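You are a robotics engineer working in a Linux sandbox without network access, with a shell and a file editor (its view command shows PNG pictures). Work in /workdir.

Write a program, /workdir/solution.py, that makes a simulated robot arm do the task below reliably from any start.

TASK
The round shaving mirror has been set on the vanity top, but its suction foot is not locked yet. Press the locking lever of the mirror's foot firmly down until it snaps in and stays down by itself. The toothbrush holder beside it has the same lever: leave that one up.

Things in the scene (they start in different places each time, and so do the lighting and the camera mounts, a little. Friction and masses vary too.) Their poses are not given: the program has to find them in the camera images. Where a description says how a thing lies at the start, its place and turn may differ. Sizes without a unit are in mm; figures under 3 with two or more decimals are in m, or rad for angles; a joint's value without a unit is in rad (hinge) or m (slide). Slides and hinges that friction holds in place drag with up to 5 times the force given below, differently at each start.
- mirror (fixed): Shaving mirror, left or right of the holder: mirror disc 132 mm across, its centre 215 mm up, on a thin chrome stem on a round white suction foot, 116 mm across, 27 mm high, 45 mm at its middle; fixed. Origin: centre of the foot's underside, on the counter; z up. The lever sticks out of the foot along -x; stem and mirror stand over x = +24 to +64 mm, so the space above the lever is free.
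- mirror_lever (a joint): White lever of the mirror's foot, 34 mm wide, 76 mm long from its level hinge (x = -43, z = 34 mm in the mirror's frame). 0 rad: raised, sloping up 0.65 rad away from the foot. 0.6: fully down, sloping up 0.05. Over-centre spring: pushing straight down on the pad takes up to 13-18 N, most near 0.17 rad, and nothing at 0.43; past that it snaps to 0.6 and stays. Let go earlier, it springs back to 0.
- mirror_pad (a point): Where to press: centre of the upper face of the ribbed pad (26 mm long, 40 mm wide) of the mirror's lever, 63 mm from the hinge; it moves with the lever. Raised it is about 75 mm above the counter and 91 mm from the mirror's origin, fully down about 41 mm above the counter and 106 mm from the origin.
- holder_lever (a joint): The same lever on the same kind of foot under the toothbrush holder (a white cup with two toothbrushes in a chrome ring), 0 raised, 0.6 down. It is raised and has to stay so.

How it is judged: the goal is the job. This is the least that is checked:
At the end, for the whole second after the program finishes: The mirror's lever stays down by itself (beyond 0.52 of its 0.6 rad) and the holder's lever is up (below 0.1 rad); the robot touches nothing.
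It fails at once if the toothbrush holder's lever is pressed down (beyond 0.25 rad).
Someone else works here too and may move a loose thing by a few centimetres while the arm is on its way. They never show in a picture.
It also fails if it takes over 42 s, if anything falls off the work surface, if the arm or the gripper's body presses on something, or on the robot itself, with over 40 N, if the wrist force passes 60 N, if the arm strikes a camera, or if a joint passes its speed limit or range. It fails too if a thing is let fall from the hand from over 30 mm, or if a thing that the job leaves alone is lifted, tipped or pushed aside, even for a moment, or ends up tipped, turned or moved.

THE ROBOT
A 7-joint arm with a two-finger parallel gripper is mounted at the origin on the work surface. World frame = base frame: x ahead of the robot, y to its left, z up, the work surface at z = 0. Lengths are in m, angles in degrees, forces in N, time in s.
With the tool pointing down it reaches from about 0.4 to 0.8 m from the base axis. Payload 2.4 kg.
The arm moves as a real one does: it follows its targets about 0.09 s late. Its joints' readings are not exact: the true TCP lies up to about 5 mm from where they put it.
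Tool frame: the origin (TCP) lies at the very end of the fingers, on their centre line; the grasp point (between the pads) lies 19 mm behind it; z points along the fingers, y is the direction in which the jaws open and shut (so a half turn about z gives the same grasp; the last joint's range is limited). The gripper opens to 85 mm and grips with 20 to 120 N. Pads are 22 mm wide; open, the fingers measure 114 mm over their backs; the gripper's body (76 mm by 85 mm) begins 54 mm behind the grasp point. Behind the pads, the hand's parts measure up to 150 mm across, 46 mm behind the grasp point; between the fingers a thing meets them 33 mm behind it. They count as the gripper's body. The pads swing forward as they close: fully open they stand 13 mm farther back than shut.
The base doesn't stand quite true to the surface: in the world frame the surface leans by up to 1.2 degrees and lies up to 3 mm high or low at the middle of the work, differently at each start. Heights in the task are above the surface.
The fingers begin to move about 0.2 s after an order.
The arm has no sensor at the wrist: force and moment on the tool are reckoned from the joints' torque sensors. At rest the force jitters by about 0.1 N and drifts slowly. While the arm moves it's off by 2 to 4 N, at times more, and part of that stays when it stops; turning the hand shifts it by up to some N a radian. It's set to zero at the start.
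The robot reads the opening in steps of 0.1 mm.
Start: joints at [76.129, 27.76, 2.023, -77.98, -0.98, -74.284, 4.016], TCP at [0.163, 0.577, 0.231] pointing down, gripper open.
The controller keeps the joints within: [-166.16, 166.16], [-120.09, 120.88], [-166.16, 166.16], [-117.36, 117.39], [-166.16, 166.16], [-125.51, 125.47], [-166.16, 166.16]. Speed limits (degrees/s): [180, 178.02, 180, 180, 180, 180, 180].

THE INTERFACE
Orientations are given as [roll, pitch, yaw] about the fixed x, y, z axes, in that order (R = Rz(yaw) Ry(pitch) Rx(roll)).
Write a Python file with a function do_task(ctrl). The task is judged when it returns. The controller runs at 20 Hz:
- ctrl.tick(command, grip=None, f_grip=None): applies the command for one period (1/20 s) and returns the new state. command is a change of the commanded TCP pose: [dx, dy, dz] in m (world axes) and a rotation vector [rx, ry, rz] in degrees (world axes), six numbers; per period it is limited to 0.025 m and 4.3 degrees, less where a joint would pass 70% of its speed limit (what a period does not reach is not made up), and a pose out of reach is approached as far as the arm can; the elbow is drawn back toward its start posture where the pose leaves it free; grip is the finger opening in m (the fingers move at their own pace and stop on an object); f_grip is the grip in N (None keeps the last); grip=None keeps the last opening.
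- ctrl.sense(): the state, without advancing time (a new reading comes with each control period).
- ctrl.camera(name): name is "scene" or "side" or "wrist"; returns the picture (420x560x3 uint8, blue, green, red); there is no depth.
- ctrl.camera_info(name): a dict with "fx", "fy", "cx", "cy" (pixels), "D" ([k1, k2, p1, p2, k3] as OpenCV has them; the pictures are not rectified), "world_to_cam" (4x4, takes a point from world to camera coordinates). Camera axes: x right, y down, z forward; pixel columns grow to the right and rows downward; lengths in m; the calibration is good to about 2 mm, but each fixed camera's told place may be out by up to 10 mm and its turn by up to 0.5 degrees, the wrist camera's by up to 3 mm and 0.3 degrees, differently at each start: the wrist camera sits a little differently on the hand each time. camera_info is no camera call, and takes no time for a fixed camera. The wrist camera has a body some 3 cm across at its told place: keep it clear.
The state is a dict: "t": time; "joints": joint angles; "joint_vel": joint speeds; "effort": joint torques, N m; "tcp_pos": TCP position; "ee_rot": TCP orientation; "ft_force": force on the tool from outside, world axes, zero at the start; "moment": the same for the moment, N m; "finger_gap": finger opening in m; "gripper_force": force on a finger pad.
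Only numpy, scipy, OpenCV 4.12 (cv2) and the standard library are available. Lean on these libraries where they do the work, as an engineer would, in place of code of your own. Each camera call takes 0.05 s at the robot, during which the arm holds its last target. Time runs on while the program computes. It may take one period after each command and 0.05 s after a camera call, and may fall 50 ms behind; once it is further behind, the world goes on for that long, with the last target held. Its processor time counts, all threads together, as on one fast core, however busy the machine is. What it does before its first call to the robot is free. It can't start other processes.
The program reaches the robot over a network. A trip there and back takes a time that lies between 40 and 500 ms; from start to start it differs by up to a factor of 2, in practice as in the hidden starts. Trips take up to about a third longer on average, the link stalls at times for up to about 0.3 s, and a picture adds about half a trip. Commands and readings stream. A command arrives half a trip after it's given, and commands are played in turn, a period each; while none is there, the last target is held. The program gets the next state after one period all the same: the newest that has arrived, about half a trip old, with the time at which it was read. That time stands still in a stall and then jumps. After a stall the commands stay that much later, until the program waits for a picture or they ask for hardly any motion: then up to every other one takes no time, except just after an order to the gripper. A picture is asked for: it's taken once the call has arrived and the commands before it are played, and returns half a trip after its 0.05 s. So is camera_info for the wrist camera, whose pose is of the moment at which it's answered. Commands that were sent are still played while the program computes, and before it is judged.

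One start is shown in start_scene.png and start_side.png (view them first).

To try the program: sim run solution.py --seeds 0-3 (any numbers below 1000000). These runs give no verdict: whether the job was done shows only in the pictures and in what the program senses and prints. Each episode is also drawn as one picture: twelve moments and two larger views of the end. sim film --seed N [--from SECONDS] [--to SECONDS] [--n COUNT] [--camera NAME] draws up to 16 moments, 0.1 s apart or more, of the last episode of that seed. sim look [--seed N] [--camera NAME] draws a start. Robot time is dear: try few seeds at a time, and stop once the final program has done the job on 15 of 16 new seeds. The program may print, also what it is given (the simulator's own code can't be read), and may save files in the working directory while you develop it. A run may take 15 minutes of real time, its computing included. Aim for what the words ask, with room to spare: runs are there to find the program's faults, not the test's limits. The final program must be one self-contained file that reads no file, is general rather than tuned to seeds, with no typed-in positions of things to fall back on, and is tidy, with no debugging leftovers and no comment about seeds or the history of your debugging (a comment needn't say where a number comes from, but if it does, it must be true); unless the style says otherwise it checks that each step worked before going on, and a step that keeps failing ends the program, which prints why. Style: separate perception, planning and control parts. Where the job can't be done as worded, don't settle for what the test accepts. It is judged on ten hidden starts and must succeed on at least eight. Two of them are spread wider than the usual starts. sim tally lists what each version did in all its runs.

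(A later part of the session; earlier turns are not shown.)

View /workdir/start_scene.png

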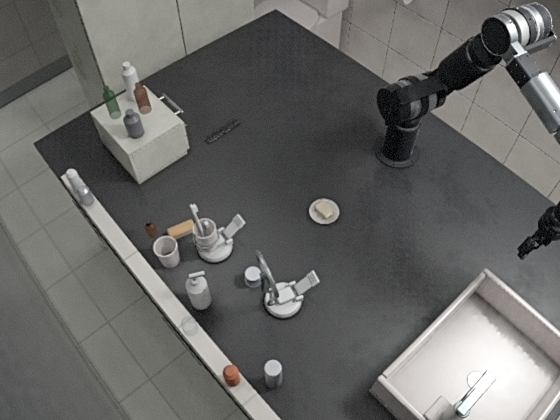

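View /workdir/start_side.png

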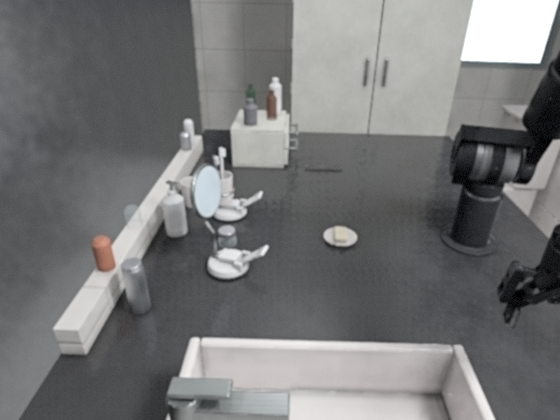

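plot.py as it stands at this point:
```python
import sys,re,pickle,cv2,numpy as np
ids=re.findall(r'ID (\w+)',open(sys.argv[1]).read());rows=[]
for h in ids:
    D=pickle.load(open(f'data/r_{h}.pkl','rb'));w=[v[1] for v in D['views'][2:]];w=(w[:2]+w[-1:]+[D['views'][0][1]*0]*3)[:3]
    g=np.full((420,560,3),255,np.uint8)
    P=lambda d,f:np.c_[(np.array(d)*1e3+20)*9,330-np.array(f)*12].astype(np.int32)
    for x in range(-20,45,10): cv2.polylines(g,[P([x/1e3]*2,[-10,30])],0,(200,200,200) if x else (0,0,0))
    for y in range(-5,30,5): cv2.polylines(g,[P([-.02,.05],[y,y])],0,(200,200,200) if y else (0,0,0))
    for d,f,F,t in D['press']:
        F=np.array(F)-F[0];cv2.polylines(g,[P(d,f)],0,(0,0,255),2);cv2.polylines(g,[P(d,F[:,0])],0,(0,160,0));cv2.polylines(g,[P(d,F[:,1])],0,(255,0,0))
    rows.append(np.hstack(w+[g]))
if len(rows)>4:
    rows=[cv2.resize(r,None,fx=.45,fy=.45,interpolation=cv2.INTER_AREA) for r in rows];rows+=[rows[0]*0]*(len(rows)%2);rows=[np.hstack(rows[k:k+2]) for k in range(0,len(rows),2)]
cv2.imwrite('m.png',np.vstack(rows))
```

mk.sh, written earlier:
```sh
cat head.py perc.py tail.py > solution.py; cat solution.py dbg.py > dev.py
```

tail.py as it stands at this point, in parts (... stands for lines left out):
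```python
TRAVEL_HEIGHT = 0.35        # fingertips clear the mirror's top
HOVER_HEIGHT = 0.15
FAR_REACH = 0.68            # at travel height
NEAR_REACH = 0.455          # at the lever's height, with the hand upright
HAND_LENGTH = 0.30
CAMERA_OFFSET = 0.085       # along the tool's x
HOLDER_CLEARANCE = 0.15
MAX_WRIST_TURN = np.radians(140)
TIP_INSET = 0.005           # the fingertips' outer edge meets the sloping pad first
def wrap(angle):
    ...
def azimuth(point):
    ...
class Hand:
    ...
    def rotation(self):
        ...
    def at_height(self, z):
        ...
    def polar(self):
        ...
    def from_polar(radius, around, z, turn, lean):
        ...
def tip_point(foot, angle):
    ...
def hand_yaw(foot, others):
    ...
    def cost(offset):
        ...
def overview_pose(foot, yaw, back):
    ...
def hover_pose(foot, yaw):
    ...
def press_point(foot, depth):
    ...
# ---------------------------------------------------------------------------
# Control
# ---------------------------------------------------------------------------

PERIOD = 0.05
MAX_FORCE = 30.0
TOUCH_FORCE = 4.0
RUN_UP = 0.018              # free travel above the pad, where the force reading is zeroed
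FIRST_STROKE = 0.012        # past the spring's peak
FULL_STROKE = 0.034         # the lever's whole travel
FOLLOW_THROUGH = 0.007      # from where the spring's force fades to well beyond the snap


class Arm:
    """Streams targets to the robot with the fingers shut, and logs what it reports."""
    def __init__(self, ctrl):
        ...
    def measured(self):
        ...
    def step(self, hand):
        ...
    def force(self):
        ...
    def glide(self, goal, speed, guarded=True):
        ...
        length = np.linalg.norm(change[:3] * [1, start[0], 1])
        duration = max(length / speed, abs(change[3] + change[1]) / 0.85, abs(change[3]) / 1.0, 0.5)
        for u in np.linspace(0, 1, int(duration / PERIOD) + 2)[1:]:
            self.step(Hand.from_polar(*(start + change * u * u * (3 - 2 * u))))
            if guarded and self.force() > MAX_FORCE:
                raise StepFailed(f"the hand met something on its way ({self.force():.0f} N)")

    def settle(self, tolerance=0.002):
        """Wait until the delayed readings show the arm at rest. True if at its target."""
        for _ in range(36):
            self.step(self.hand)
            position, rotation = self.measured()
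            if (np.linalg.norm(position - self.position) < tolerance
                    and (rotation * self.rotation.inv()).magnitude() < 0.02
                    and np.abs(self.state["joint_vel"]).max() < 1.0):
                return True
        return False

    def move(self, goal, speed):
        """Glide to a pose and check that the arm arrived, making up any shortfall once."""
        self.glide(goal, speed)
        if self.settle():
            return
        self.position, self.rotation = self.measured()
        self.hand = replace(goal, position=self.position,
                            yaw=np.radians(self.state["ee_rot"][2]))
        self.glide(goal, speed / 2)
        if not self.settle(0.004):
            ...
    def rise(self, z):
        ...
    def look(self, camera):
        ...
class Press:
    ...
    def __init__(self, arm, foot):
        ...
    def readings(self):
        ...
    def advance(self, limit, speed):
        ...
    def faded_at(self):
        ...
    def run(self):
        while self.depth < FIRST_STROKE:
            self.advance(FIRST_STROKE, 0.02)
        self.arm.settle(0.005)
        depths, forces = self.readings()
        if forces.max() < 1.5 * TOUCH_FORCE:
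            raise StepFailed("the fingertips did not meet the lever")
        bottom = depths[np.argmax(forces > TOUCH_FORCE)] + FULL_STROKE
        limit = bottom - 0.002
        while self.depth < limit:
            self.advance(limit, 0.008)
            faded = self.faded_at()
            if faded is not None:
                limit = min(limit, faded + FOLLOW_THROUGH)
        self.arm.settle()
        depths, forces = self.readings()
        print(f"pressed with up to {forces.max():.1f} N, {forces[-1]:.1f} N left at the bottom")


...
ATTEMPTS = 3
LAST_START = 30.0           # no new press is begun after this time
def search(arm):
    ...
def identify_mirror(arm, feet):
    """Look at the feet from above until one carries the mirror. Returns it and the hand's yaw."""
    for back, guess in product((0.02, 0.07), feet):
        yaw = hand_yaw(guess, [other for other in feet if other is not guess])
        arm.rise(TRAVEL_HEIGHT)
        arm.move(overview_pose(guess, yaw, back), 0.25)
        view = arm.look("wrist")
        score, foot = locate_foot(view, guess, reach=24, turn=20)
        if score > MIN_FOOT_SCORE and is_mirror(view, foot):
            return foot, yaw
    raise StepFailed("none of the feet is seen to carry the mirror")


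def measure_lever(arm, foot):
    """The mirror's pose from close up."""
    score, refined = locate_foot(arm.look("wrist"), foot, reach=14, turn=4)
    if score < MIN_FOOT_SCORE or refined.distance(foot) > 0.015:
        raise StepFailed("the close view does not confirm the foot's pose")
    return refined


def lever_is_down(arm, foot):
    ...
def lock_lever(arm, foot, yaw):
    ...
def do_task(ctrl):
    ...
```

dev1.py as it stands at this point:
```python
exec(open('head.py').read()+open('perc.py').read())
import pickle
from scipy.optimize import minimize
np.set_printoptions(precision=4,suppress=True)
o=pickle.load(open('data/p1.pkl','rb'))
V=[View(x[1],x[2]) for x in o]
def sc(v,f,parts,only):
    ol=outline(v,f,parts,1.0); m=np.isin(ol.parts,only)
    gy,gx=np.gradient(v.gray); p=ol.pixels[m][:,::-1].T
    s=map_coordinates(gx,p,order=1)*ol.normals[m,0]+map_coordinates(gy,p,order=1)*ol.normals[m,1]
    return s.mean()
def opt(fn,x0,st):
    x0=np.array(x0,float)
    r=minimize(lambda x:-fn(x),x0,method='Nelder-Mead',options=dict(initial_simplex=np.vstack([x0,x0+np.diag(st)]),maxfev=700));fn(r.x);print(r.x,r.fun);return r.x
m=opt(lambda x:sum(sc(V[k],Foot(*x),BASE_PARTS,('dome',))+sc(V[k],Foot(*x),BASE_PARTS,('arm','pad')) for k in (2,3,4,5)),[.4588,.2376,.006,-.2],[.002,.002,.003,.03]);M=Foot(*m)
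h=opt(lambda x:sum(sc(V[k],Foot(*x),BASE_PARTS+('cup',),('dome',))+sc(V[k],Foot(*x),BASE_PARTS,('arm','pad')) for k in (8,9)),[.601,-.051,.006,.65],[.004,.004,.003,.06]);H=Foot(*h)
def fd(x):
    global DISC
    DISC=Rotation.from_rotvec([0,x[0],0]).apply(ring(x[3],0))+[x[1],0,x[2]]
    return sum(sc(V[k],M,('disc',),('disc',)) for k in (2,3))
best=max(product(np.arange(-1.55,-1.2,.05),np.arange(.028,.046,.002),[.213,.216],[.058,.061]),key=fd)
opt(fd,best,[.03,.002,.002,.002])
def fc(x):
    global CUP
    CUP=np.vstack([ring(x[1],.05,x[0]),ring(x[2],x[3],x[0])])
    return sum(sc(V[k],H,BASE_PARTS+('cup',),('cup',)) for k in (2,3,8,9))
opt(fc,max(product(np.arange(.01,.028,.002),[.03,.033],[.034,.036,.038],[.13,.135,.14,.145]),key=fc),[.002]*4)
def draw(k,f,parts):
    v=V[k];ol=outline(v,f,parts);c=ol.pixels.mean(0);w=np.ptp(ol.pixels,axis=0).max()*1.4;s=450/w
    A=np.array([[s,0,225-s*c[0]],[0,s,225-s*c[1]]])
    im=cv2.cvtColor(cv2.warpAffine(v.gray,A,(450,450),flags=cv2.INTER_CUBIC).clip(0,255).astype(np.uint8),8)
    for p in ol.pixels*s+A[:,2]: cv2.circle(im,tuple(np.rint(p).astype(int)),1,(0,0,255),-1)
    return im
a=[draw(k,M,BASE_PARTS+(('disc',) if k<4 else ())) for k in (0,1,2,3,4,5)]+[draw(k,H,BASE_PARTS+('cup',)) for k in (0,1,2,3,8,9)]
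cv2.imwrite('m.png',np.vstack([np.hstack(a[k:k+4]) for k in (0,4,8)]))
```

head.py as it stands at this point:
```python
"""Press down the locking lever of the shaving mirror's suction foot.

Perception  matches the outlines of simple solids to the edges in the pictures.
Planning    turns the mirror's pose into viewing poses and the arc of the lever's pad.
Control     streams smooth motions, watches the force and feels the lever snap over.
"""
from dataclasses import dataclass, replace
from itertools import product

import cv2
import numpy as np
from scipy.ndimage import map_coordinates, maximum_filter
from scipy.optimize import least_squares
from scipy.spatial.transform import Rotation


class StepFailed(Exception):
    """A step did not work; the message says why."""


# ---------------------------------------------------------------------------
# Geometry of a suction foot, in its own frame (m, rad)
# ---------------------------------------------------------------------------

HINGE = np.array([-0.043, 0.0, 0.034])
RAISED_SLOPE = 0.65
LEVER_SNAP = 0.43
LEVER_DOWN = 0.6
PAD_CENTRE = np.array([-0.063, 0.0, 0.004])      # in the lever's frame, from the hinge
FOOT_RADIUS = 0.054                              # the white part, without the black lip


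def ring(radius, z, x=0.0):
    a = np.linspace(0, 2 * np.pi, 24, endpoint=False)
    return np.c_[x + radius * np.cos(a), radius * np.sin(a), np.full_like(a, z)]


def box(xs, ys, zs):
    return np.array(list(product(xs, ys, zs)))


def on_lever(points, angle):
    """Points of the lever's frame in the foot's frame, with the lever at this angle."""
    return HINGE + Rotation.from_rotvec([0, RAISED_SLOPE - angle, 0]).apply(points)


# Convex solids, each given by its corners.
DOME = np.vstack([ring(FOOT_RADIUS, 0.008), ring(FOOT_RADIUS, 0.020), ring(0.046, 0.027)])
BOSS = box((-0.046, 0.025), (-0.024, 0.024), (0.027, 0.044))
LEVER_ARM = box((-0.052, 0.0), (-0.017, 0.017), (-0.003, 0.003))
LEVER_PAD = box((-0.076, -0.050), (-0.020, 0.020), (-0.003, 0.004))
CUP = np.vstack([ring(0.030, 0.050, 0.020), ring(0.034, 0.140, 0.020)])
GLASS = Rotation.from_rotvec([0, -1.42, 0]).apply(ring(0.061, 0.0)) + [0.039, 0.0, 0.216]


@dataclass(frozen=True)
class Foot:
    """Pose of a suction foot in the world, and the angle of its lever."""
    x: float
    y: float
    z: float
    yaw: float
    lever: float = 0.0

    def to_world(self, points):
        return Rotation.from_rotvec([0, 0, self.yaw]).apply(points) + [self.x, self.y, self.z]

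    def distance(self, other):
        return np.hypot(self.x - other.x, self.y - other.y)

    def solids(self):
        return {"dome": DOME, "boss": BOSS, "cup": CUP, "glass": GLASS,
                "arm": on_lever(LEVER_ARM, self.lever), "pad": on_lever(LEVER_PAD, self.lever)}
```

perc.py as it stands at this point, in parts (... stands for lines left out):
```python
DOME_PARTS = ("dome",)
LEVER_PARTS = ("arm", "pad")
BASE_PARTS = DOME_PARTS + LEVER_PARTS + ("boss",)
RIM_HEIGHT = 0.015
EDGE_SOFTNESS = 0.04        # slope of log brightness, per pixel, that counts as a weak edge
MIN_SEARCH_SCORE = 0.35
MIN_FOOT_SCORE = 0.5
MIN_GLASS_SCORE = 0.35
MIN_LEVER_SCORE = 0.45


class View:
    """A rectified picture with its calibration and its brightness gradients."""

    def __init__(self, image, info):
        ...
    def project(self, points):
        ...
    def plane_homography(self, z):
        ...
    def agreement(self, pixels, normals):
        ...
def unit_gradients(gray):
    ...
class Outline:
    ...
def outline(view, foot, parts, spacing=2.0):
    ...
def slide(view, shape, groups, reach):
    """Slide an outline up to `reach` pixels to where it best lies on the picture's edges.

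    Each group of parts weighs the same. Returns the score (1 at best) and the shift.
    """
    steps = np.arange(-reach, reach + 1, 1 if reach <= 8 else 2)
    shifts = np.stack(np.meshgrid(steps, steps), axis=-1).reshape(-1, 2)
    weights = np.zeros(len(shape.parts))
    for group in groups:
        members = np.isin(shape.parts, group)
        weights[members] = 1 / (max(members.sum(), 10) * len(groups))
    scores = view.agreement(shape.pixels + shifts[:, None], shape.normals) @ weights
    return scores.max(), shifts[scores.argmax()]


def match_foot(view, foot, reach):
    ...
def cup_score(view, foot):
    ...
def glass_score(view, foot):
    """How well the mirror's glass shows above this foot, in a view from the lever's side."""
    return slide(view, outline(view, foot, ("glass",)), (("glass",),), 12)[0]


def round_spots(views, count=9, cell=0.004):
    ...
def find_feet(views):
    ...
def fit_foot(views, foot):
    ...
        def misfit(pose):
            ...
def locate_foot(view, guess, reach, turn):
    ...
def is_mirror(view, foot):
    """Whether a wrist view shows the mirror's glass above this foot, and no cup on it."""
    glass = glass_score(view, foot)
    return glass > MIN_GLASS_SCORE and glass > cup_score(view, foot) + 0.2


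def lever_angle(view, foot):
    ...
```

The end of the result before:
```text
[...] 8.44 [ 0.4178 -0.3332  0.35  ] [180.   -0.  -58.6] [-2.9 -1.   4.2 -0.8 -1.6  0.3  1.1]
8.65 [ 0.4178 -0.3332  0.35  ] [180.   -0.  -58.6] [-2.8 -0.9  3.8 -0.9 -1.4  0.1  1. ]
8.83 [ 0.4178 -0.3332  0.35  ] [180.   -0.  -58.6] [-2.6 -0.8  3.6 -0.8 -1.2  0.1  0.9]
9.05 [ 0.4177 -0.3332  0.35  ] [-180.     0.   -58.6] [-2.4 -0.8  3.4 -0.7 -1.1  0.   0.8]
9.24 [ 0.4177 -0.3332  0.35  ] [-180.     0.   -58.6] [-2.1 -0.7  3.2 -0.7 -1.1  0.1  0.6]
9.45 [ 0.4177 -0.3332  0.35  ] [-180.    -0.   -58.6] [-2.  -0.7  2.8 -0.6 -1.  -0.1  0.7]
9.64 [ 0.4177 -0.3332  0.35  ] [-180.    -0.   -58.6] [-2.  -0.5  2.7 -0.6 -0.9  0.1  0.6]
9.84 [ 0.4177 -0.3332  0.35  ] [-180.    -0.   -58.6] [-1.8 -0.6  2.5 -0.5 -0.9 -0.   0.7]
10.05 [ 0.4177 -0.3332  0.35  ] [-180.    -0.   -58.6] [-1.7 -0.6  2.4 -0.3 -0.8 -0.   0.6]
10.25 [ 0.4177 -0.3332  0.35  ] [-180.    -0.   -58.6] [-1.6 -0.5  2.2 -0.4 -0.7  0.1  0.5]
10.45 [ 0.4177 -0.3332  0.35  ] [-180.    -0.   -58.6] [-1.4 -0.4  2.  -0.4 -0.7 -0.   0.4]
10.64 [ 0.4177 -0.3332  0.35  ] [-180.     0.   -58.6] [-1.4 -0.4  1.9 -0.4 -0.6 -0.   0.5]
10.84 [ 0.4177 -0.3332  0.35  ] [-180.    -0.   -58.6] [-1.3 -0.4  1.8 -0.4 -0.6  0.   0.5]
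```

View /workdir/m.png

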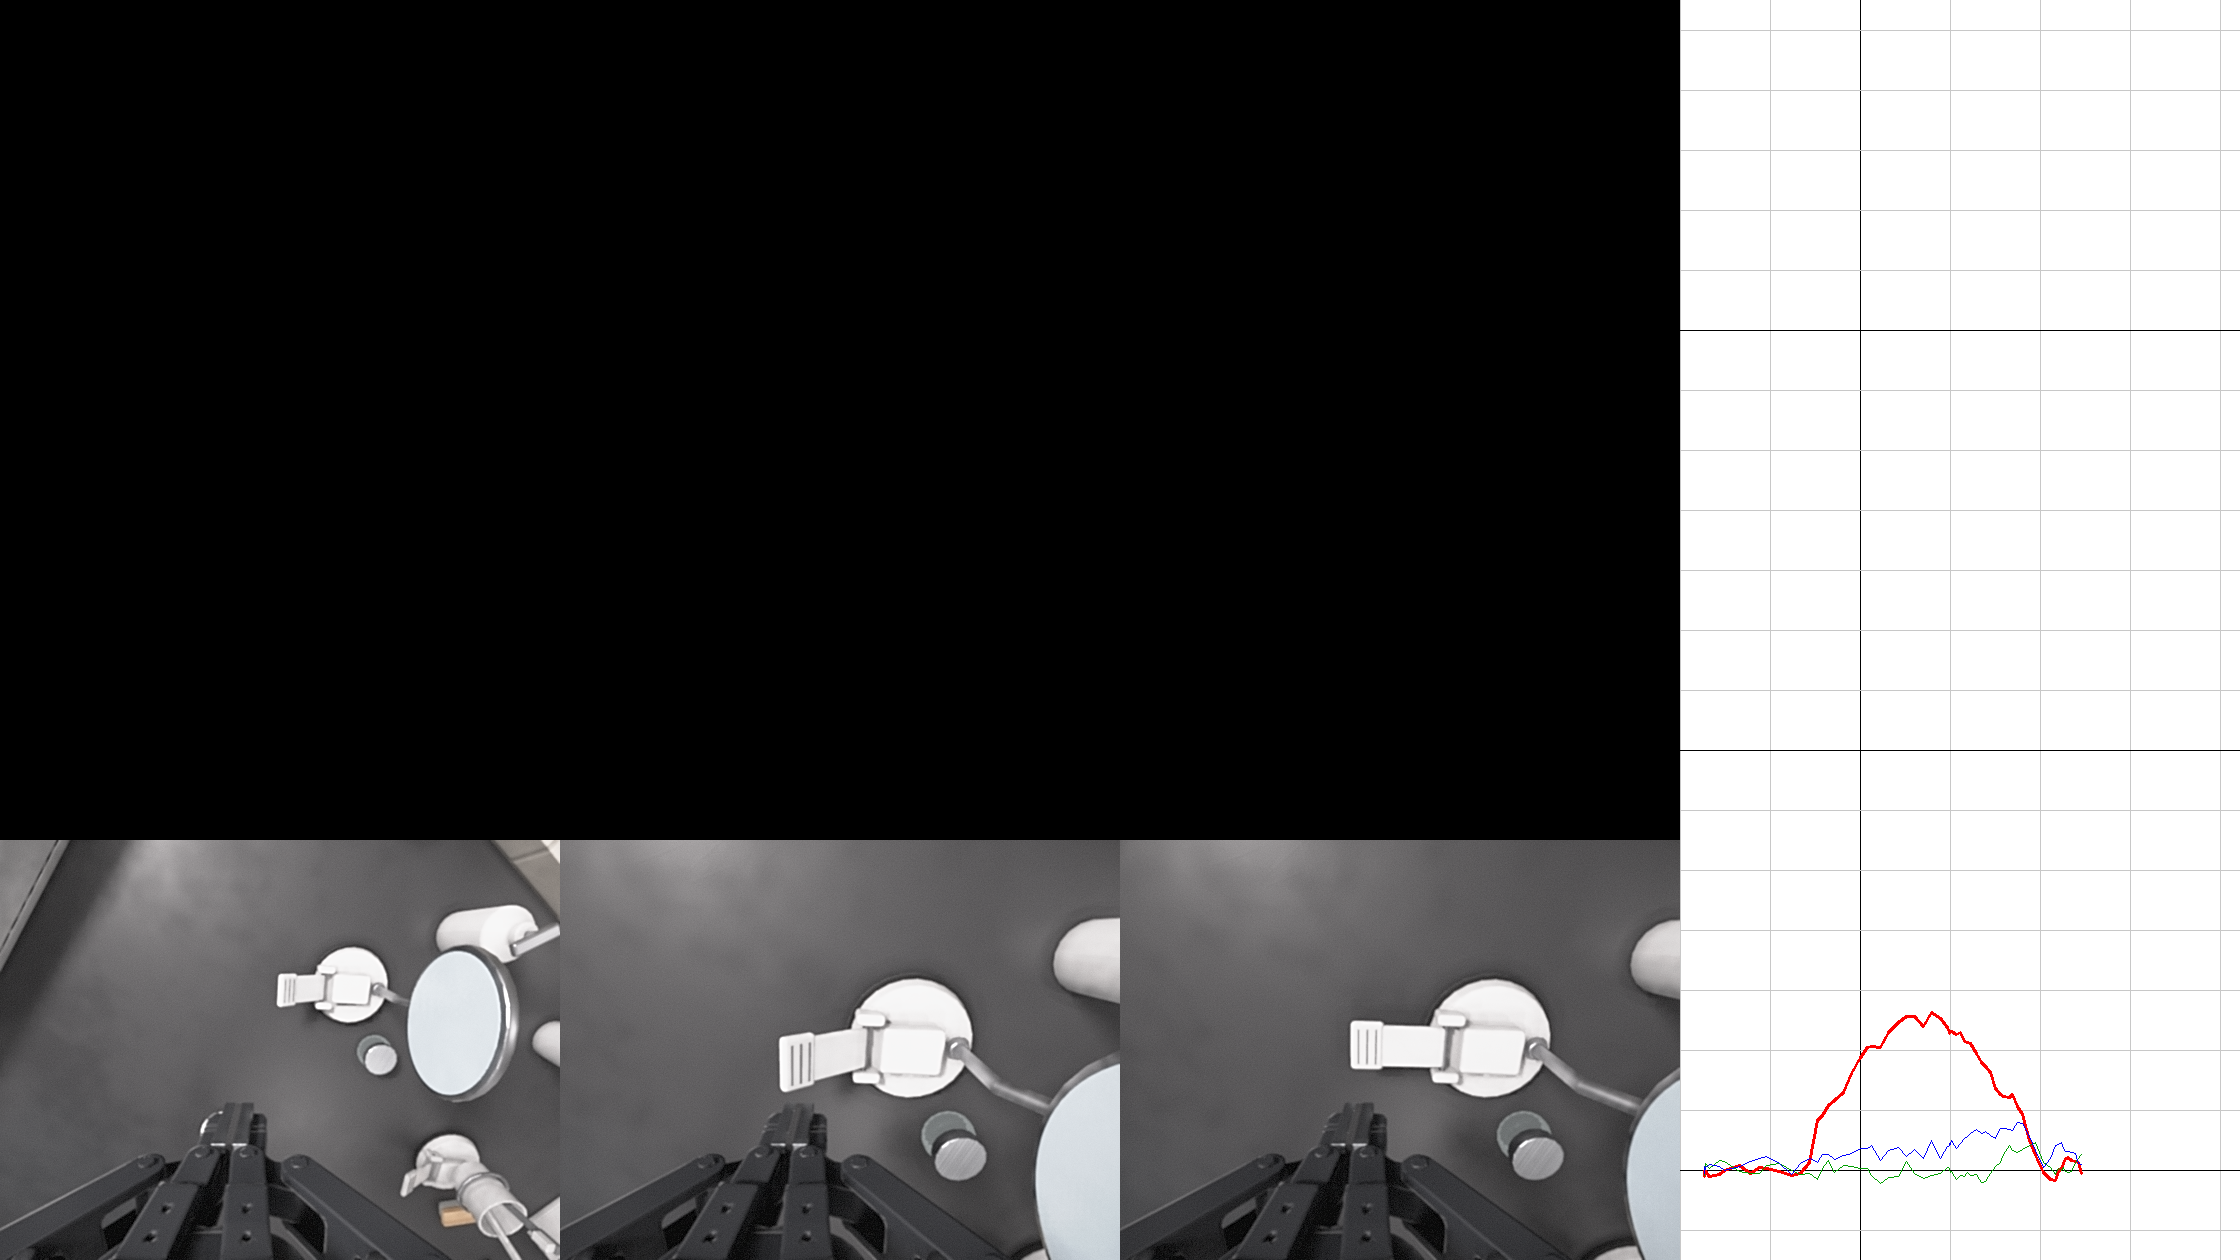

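```bash
cd /workdir; python3 - <<'E'
s=open('tail.py').read()
a=s.index('    def settle');b=s.index('    def move')
s=s[:a]+'''    def settle(self, tolerance=0.002):
        """Wait until the delayed readings show the hand resting at its target. True if they do."""
        arrived = None
        for _ in range(40):
            self.step(self.hand)
            position, rotation = self.measured()
            if (np.linalg.norm(position - self.position) > tolerance
                    or (rotation * self.rotation.inv()).magnitude() > 0.02):
                arrived = None
            elif arrived is None:
                arrived = self.state["t"]
            elif self.state["t"] - arrived > 0.2:
                return True
        return False

'''+s[b:]
s=s.replace("RUN_UP = 0.018 ","RUN_UP = 0.024 ")
s=s.replace('''        bottom = depths[np.argmax(forces > TOUCH_FORCE)] + FULL_STROKE
        limit = bottom - 0.002
''','''        limit = depths[np.argmax(forces > TOUCH_FORCE)] + FULL_STROKE
''').replace("FIRST_STROKE = 0.012        # past the spring's peak","FIRST_STROKE = 0.012        # surely in touch, and far from the lever's stop")
open('tail.py','w').write(s)
E
sh mk.sh; sim run dev.py --seeds 0,1,8,11,13,19 | tee log.txt; python3 plot.py log.txt
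```

View /workdir/m.png

```text
seed 0: ran (17.38 s, 1.58 s of it while the program computed)
  peaks (forces smoothed over 0.04 s; joint_speed as a share of its limit): {'wrist_N': 13.72, 'joint_speed': 0.3}
  printed:
       find_feet Foot(0.4523 0.2379 0.0000 -12.2) Foot(0.5932 -0.0516 0.0000 35.2) t=1.5
       locate_foot 0.90 Foot(0.4633 0.2401 0.0028 -11.2) t=6.8
       glass_score 0.55 t=6.8
       cup_score -0.00 t=6.8
       locate_foot 0.86 Foot(0.4609 0.2407 0.0063 -11.4) t=9.1
    pressed with up to 13.6 N, -0.1 N left at the bottom
       touch -1.0 fade 20.2 end 26.6/27.2 lean 1.4
       lever_angle 0.92 0.57 t=16.0
    lever seen at 0.57 rad
    done: the mirror's lever is locked down
       ID 05e022 j4 -111.0 -65.0 j7 4.0 143.0
seed 1: ran (17.58 s, 1.29 s of it while the program computed)
  peaks (forces smoothed over 0.04 s; joint_speed as a share of its limit): {'wrist_N': 13.49, 'joint_speed': 0.17}
  printed:
       find_feet Foot(0.5278 -0.3011 0.0000 31.4) Foot(0.5622 0.2346 0.0000 -6.8) t=1.3
       locate_foot 0.88 Foot(0.5280 -0.3009 -0.0087 29.8) t=7.7
       glass_score 0.42 t=7.7
       cup_score -0.02 t=7.7
       locate_foot 0.89 Foot(0.5288 -0.2997 -0.0026 29.3) t=9.9
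    pressed with up to 14.7 N, -0.7 N left at the bottom
       touch -5.5 fade 14.7 end 21.8/21.7 lean 0.0
       lever_angle 0.82 0.60 t=16.2
    lever seen at 0.60 rad
    done: the mirror's lever is locked down
       ID fd19b8 j4 -95.0 -65.0 j7 4.0 23.0
seed 8: ran (17.61 s, 1.31 s of it while the program computed)
  peaks (forces smoothed over 0.04 s; joint_speed as a share of its limit): {'wrist_N': 14.1, 'joint_speed': 0.25}
  printed:
       find_feet Foot(0.6136 0.2413 0.0000 11.6) Foot(0.6114 -0.3166 0.0000 -17.3) t=1.6
       locate_foot 0.90 Foot(0.6141 0.2545 -0.0064 11.8) t=6.9
       glass_score 0.52 t=6.9
       cup_score -0.01 t=6.9
       locate_foot 0.90 Foot(0.6137 0.2565 -0.0028 11.6) t=9.3
    pressed with up to 14.2 N, -1.6 N left at the bottom
       touch -4.6 fade 16.2 end 22.7/23.2 lean 0.0
       lever_angle 0.89 0.60 t=16.2
    lever seen at 0.60 rad
    done: the mirror's lever is locked down
       ID e092ca j4 -94.0 -65.0 j7 4.0 106.0
seed 11: ran (17.27 s, 1.66 s of it while the program computed)
  peaks (forces smoothed over 0.04 s; joint_speed as a share of its limit): {'wrist_N': 12.93, 'joint_speed': 0.17}
  printed:
       find_feet Foot(0.6063 0.2531 0.0000 -47.5) Foot(0.5165 -0.0967 0.0000 -41.3) t=1.7
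       locate_foot 0.89 Foot(0.6076 0.2522 -0.0063 -47.3) t=5.9
       glass_score 0.72 t=5.9
       cup_score 0.01 t=5.9
       locate_foot 0.81 Foot(0.6062 0.2543 -0.0037 -47.0) t=8.4
    pressed with up to 11.0 N, -1.9 N left at the bottom
       touch 0.0 fade 19.4 end 26.0/26.4 lean 0.0
       lever_angle 0.89 0.60 t=15.9
    lever seen at 0.60 rad
    done: the mirror's lever is locked down
       ID 20772c j4 -83.0 -63.0 j7 -10.0 4.0
seed 13: ran (18.27 s, 1.22 s of it while the program computed)
  peaks (forces smoothed over 0.04 s; joint_speed as a share of its limit): {'wrist_N': 14.04, 'joint_speed': 0.19}
  printed:
       find_feet Foot(0.5013 -0.1938 0.0000 -20.7) Foot(0.6358 0.2191 0.0000 -40.6) t=1.6
       locate_foot 0.88 Foot(0.5114 -0.1952 -0.0058 -20.1) t=7.6
       glass_score 0.51 t=7.6
       cup_score -0.00 t=7.6
       locate_foot 0.88 Foot(0.5104 -0.1938 -0.0010 -19.4) t=9.9
    pressed with up to 15.1 N, -0.2 N left at the bottom
       touch -3.6 fade 17.2 end 23.4/24.2 lean 1.6
       lever_angle 0.82 0.60 t=16.9
    lever seen at 0.60 rad
    done: the mirror's lever is locked down
       ID cfef0d j4 -111.0 -65.0 j7 -92.0 4.0
seed 19: ran (18.36 s, 1.03 s of it while the program computed)
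  peaks (forces smoothed over 0.04 s; joint_speed as a share of its limit): {'wrist_N': 15.12, 'joint_speed': 0.22}
  printed:
       find_feet Foot(0.4858 -0.2431 0.0000 -57.1) Foot(0.7367 0.1575 0.0000 -27.8) t=1.4
       locate_foot 0.89 Foot(0.4909 -0.2545 -0.0091 -59.5) t=7.7
       glass_score 0.38 t=7.7
       cup_score 0.01 t=7.7
       locate_foot 0.88 Foot(0.4920 -0.2518 -0.0052 -59.7) t=9.8
    pressed with up to 15.3 N, -1.0 N left at the bottom
       touch -3.9 fade 17.8 end 24.0/24.8 lean 0.0
       lever_angle 0.86 0.57 t=17.0
    lever seen at 0.57 rad
    done: the mirror's lever is locked down
       ID 7dd84c j4 -109.0 -65.0 j7 4.0 130.0
seed 0 drawn, picture: /workdir/pics/film_31_0.png
seed 1 drawn, picture: /workdir/pics/film_31_1.png
seed 8 drawn, picture: /workdir/pics/film_31_8.png
seed 11 drawn, picture: /workdir/pics/film_31_11.png
seed 13 drawn, picture: /workdir/pics/film_31_13.png
seed 19 drawn, picture: /workdir/pics/film_31_19.png
6 run
```

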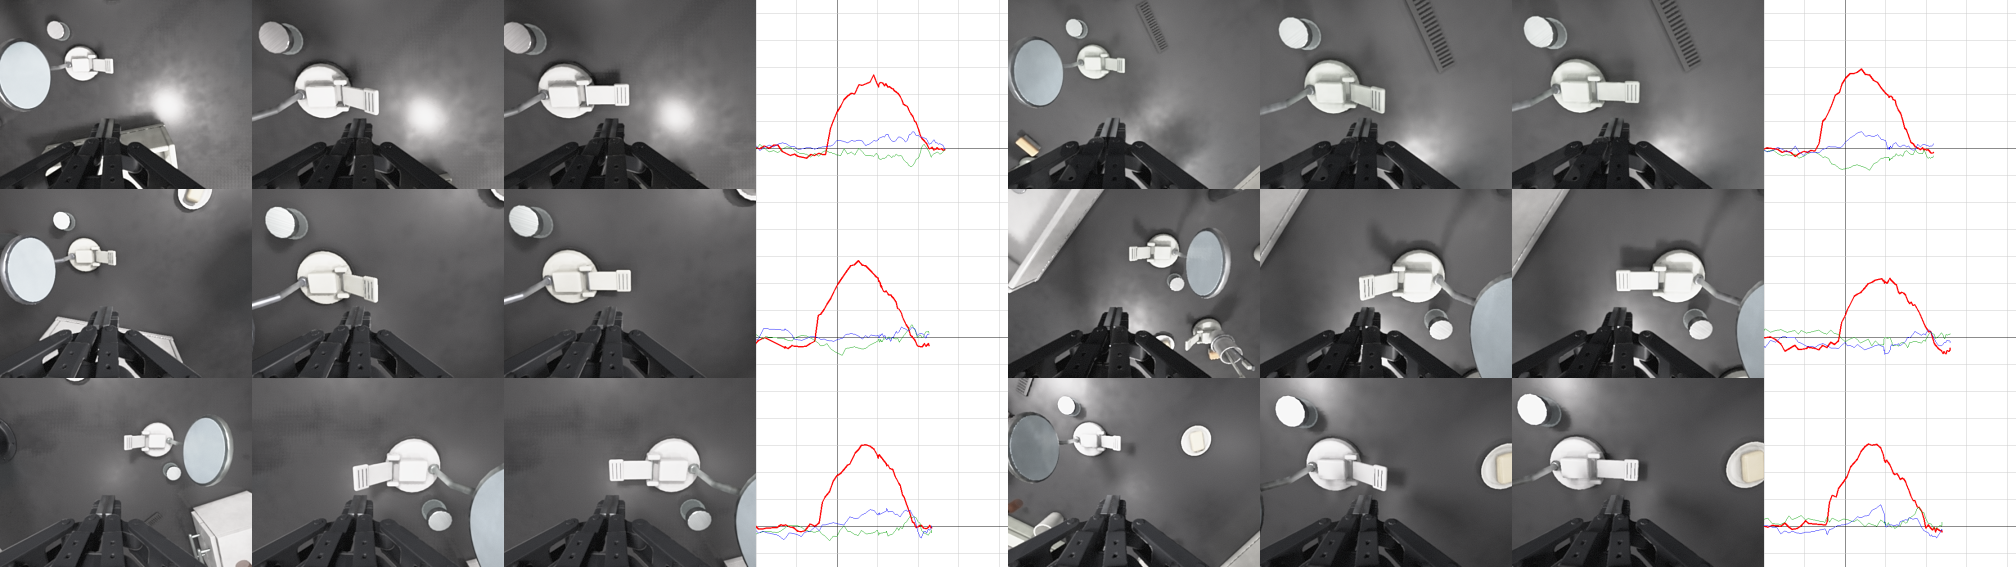

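```bash
cd /workdir; cat > dev3.py <<'E'
exec(open('solution.py').read())
import pickle,glob
from scipy.optimize import minimize
np.set_printoptions(precision=4,suppress=True)
C=[]
for f in sorted(glob.glob('data/r_*.pkl')):
    D=pickle.load(open(f,'rb'));V=[View(*v[1:]) for v in D['views']]
    C.append((V[2],locate_foot(V[2],find_feet(V[:2])[0],24,20)[1]))
def fn(x):
    global GLASS
    GLASS=Rotation.from_rotvec([0,x[0],0]).apply(ring(x[3],0))+[x[1],0,x[2]]
    return np.array([slide(v,outline(v,f,('glass',),3),(('glass',),),8)[0] for v,f in C])
x0=np.array([-1.42,.039,.216,.061]);print(fn(x0))
r=minimize(lambda x:-fn(x).mean(),x0,method='Nelder-Mead',options=dict(initial_simplex=np.vstack([x0,x0+np.diag([.03,-.003,.006,.002])]),maxfev=200));print(r.x,fn(r.x))
ims=[]
for v,f in C:
    ol=outline(v,f,('glass',),3);s,sh=slide(v,ol,(('glass',),),8);print(sh)
    im=cv2.cvtColor(v.gray.astype(np.uint8),8)
    for p in ol.pixels+sh: cv2.circle(im,tuple(np.rint(p).astype(int)),0,(0,0,255))
    ims.append(im[:300])
ims+=[ims[0]*0]*2
cv2.imwrite('m.png',np.vstack([np.hstack(ims[k:k+3]) for k in (0,3,6)]))
E
python3 dev3.py
```

View /workdir/m.png

View /workdir/pics/film_31_1.png

```text
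[0.5599 0.7372 0.894  0.3983 0.4937 0.5218 0.441 ]
[-1.4317  0.0392  0.2221  0.0617] [0.7682 0.4824 0.9131 0.7117 0.9251 0.9422 0.672 ]
[ 0 -5]
[-7  1]
[-1  5]
[-1 -3]
[3 0]
[-2  1]
[-7  0]
```

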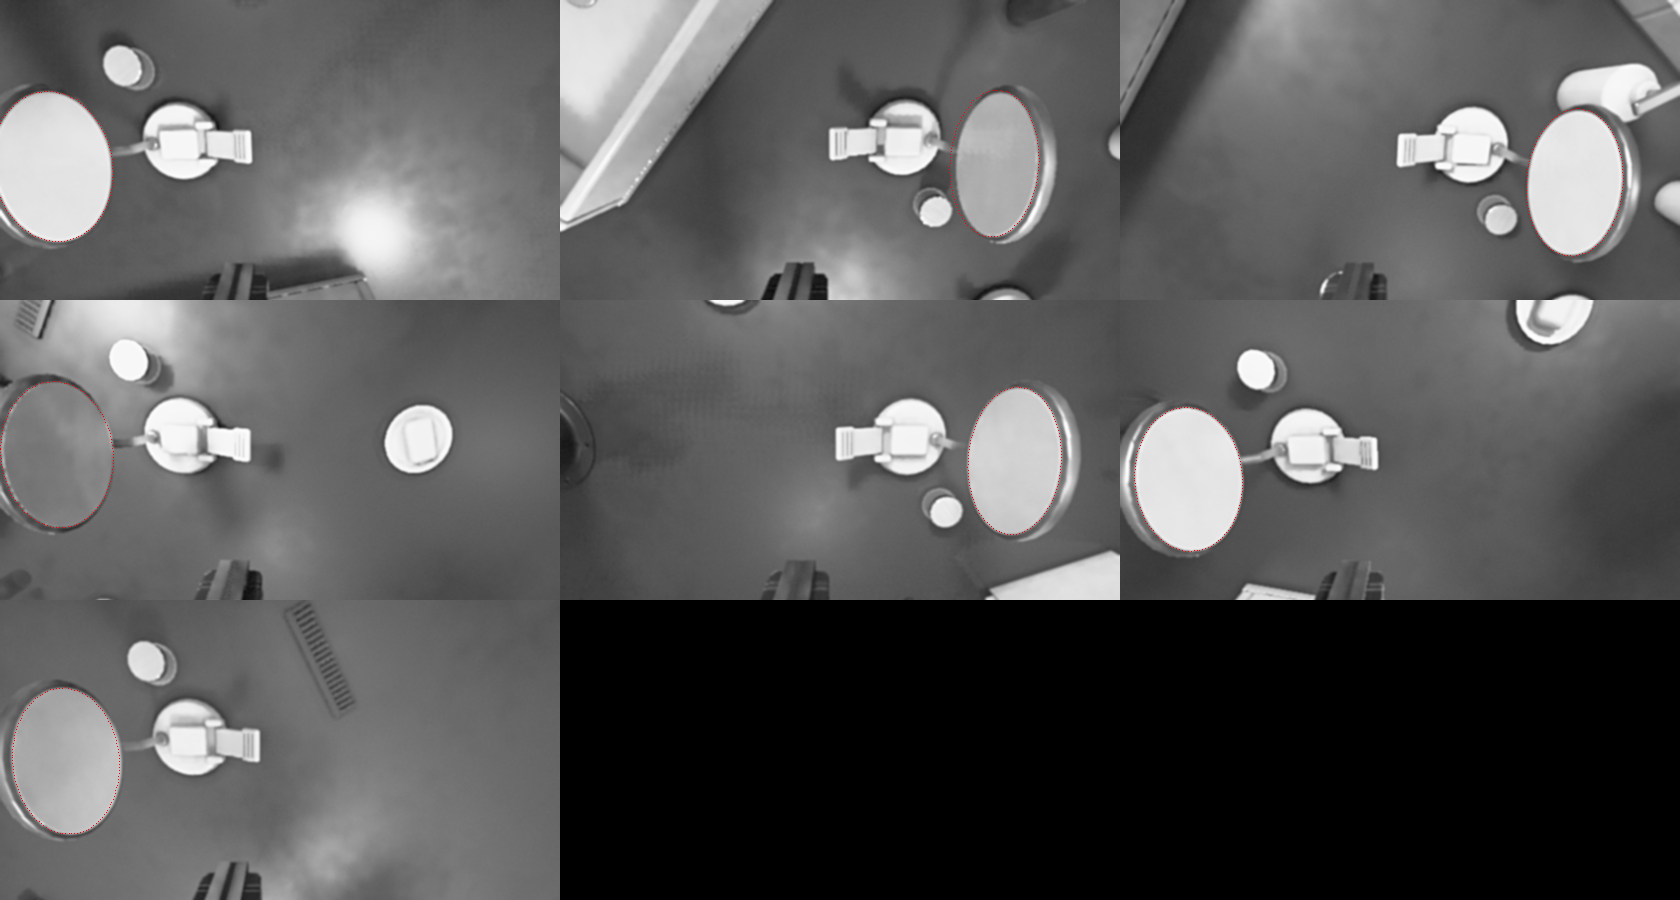

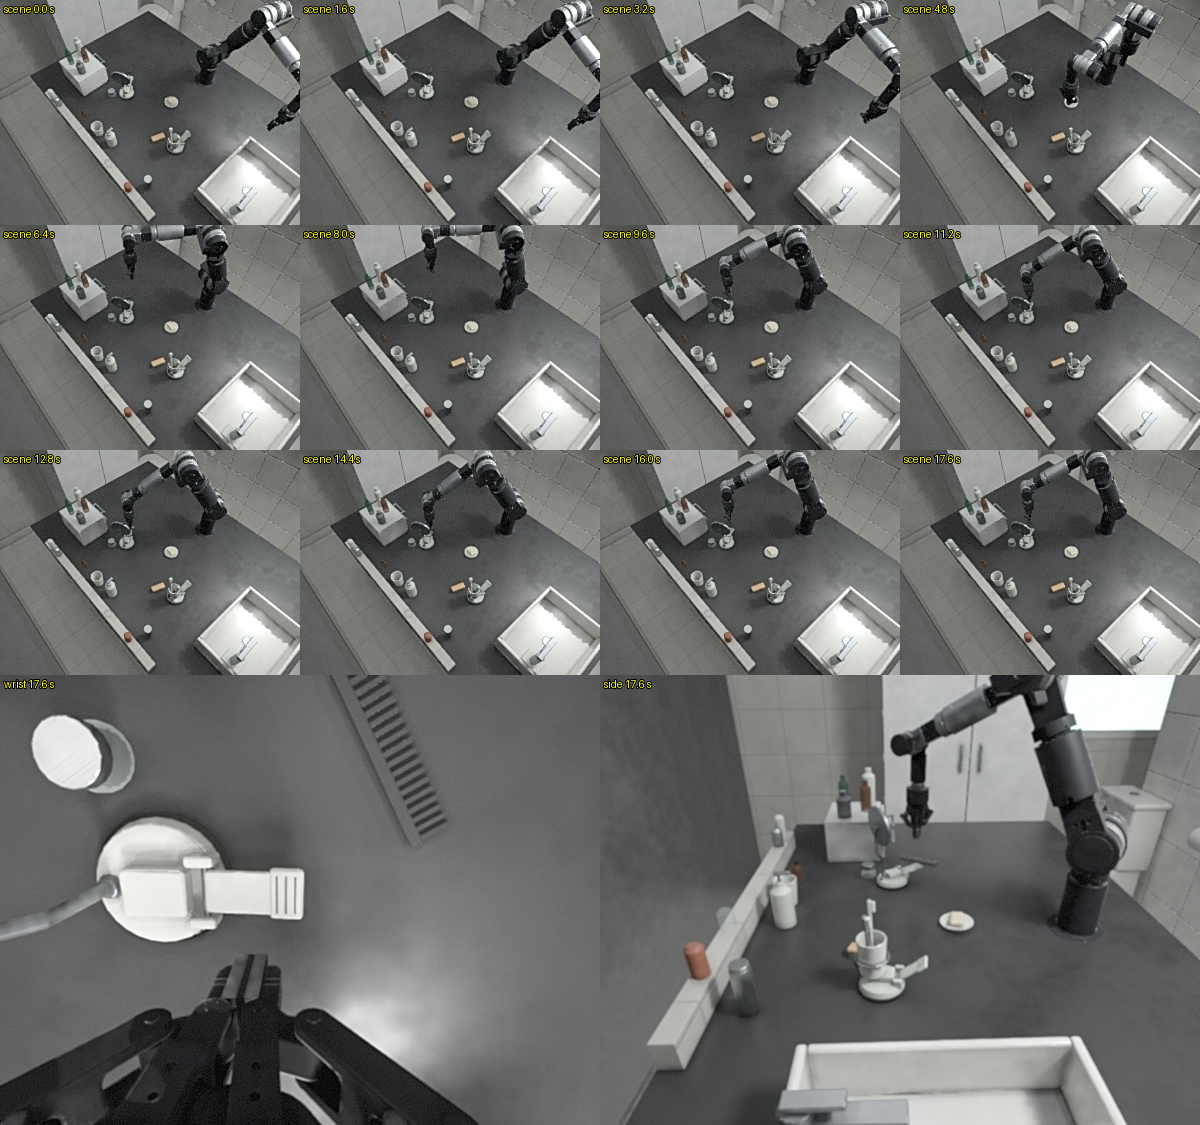

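```bash
cd /workdir; python3 - <<'E'
s=open('head.py').read()
s=s.replace("[0, -1.42, 0]","[0, -1.43, 0]").replace("0.039, 0.0, 0.216","0.039, 0.0, 0.217")
open('head.py','w').write(s)
s=open('perc.py').read()
s=s.replace('''    return slide(view, outline(view, foot, ("glass",)), (("glass",),), 12)[0]
''','''    shapes = [outline(view, replace(foot, z=foot.z + dz), ("glass",), spacing=4.0)
              for dz in (-0.005, 0.0, 0.005, 0.010)]
    return max(slide(view, shape, (("glass",),), 14)[0] for shape in shapes)
''')
s=s.replace('''    glass = glass_score(view, foot)
    return glass > MIN_GLASS_SCORE and glass > cup_score(view, foot) + 0.2
''','''    return glass_score(view, foot) - max(cup_score(view, foot), 0.0) > MIN_GLASS_LEAD
''').replace("MIN_GLASS_SCORE = 0.35","MIN_GLASS_LEAD = 0.25").replace("1 if reach <= 8 else 2","1 if reach <= 14 else 2")
open('perc.py','w').write(s)
s=open('tail.py').read()
s=s.replace("product((0.02, 0.07), feet)","product((0.0, 0.05), feet)").replace("reach=14, turn=4","reach=16, turn=4")
open('tail.py','w').write(s)
E
sh mk.sh; cat dev.py - > stress.py <<'E'
_s=search
def search(a): return _s(a)[::-1]
NEAR_REACH=0.9
_n=[0];_pr=Press.run
def _short(s):
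    _n[0]+=1
    if _n[0]==1:
        while s.depth<.008: s.advance(.008,.02)
    else: _pr(s)
Press.run=_short
E
sim run stress.py --seeds 12,14,15 | tee log.txt; python3 plot.py log.txt
```

View /workdir/m.png

```text
seed 12: ran (28.94 s, 1.42 s of it while the program computed)
  peaks (forces smoothed over 0.04 s; joint_speed as a share of its limit): {'wrist_N': 11.3, 'joint_speed': 0.45}
  printed:
       find_feet Foot(0.6560 -0.2676 0.0000 -22.1) Foot(0.6098 0.3078 0.0000 -22.8) t=1.2
       locate_foot 0.74 Foot(0.6065 0.3070 -0.0006 -23.1) t=7.0
       glass_score 0.07 t=7.0
       cup_score 0.76 t=7.0
       locate_foot 0.90 Foot(0.6524 -0.2604 0.0020 -18.6) t=12.0
       glass_score 0.65 t=12.0
       cup_score 0.03 t=12.0
       locate_foot 0.79 Foot(0.6539 -0.2584 0.0076 -17.2) t=14.5
       lever_angle 0.91 0.07 t=18.8
    lever seen at 0.07 rad
    attempt 1: the lever sprang back
       lever_angle 0.91 0.05 t=19.7
    lever seen at 0.05 rad
       locate_foot 0.82 Foot(0.6535 -0.2580 0.0071 -17.3) t=20.3
    pressed with up to 11.7 N, 0.3 N left at the bottom
       touch 0.7 fade 22.5 end 29.2/29.5 lean 10.0
       lever_angle 0.87 0.60 t=27.5
    lever seen at 0.60 rad
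    done: the mirror's lever is locked down
       ID 3c96f6 j4 -78.0 -50.0 j7 -87.0 134.0
seed 14: ran (25.9 s, 2.44 s of it while the program computed)
  peaks (forces smoothed over 0.04 s; joint_speed as a share of its limit): {'wrist_N': 12.26, 'joint_speed': 0.29}
  printed:
       find_feet Foot(0.5794 -0.3127 0.0000 22.6) Foot(0.5779 0.1027 0.0000 20.0) t=2.2
       locate_foot 0.73 Foot(0.5746 0.0894 -0.0060 18.3) t=7.1
       glass_score 0.08 t=7.1
       cup_score 0.68 t=7.1
       locate_foot 0.89 Foot(0.5680 -0.3194 -0.0037 27.4) t=9.9
       glass_score 0.53 t=9.9
       cup_score 0.02 t=9.9
       locate_foot 0.83 Foot(0.5690 -0.3179 0.0002 28.0) t=12.2
       lever_angle 0.83 0.02 t=16.5
    lever seen at 0.02 rad
    attempt 1: the lever sprang back
       lever_angle 0.86 0.02 t=17.2
    lever seen at 0.02 rad
       locate_foot 0.84 Foot(0.5691 -0.3180 0.0001 27.9) t=17.7
    pressed with up to 12.3 N, 0.1 N left at the bottom
       touch -6.9 fade 15.5 end 21.7/22.5 lean 10.0
       lever_angle 0.92 0.50 t=24.5
    lever seen at 0.50 rad
    done: the mirror's lever is locked down
       ID 232565 j4 -80.0 -56.0 j7 -133.0 4.0
seed 15: ran (28.17 s, 1.68 s of it while the program computed)
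  peaks (forces smoothed over 0.04 s; joint_speed as a share of its limit): {'wrist_N': 11.75, 'joint_speed': 0.29}
  printed:
       find_feet Foot(0.4971 0.3473 0.0000 -25.1) Foot(0.5133 -0.2103 0.0000 -11.9) t=1.5
       locate_foot 0.74 Foot(0.5125 -0.2213 -0.0107 -6.1) t=8.0
       glass_score 0.08 t=8.0
       cup_score 0.50 t=8.0
       locate_foot 0.88 Foot(0.4997 0.3432 -0.0016 -26.9) t=11.9
       glass_score 0.51 t=11.9
       cup_score 0.04 t=11.9
       locate_foot 0.86 Foot(0.4987 0.3451 0.0039 -26.4) t=14.3
       lever_angle 0.85 0.00 t=18.6
    lever seen at 0.00 rad
    attempt 1: the lever sprang back
       lever_angle 0.89 0.00 t=19.3
    lever seen at 0.00 rad
       locate_foot 0.85 Foot(0.4988 0.3447 0.0037 -26.4) t=19.8
    pressed with up to 12.7 N, -0.5 N left at the bottom
       touch -5.2 fade 17.8 end 24.5/24.8 lean 10.0
       lever_angle 0.81 0.60 t=26.7
    lever seen at 0.60 rad
    done: the mirror's lever is locked down
       ID 471806 j4 -85.0 -65.0 j7 -104.0 4.0
seed 12 drawn, picture: /workdir/pics/film_34_12.png
seed 14 drawn, picture: /workdir/pics/film_34_14.png
seed 15 drawn, picture: /workdir/pics/film_34_15.png
3 run
```

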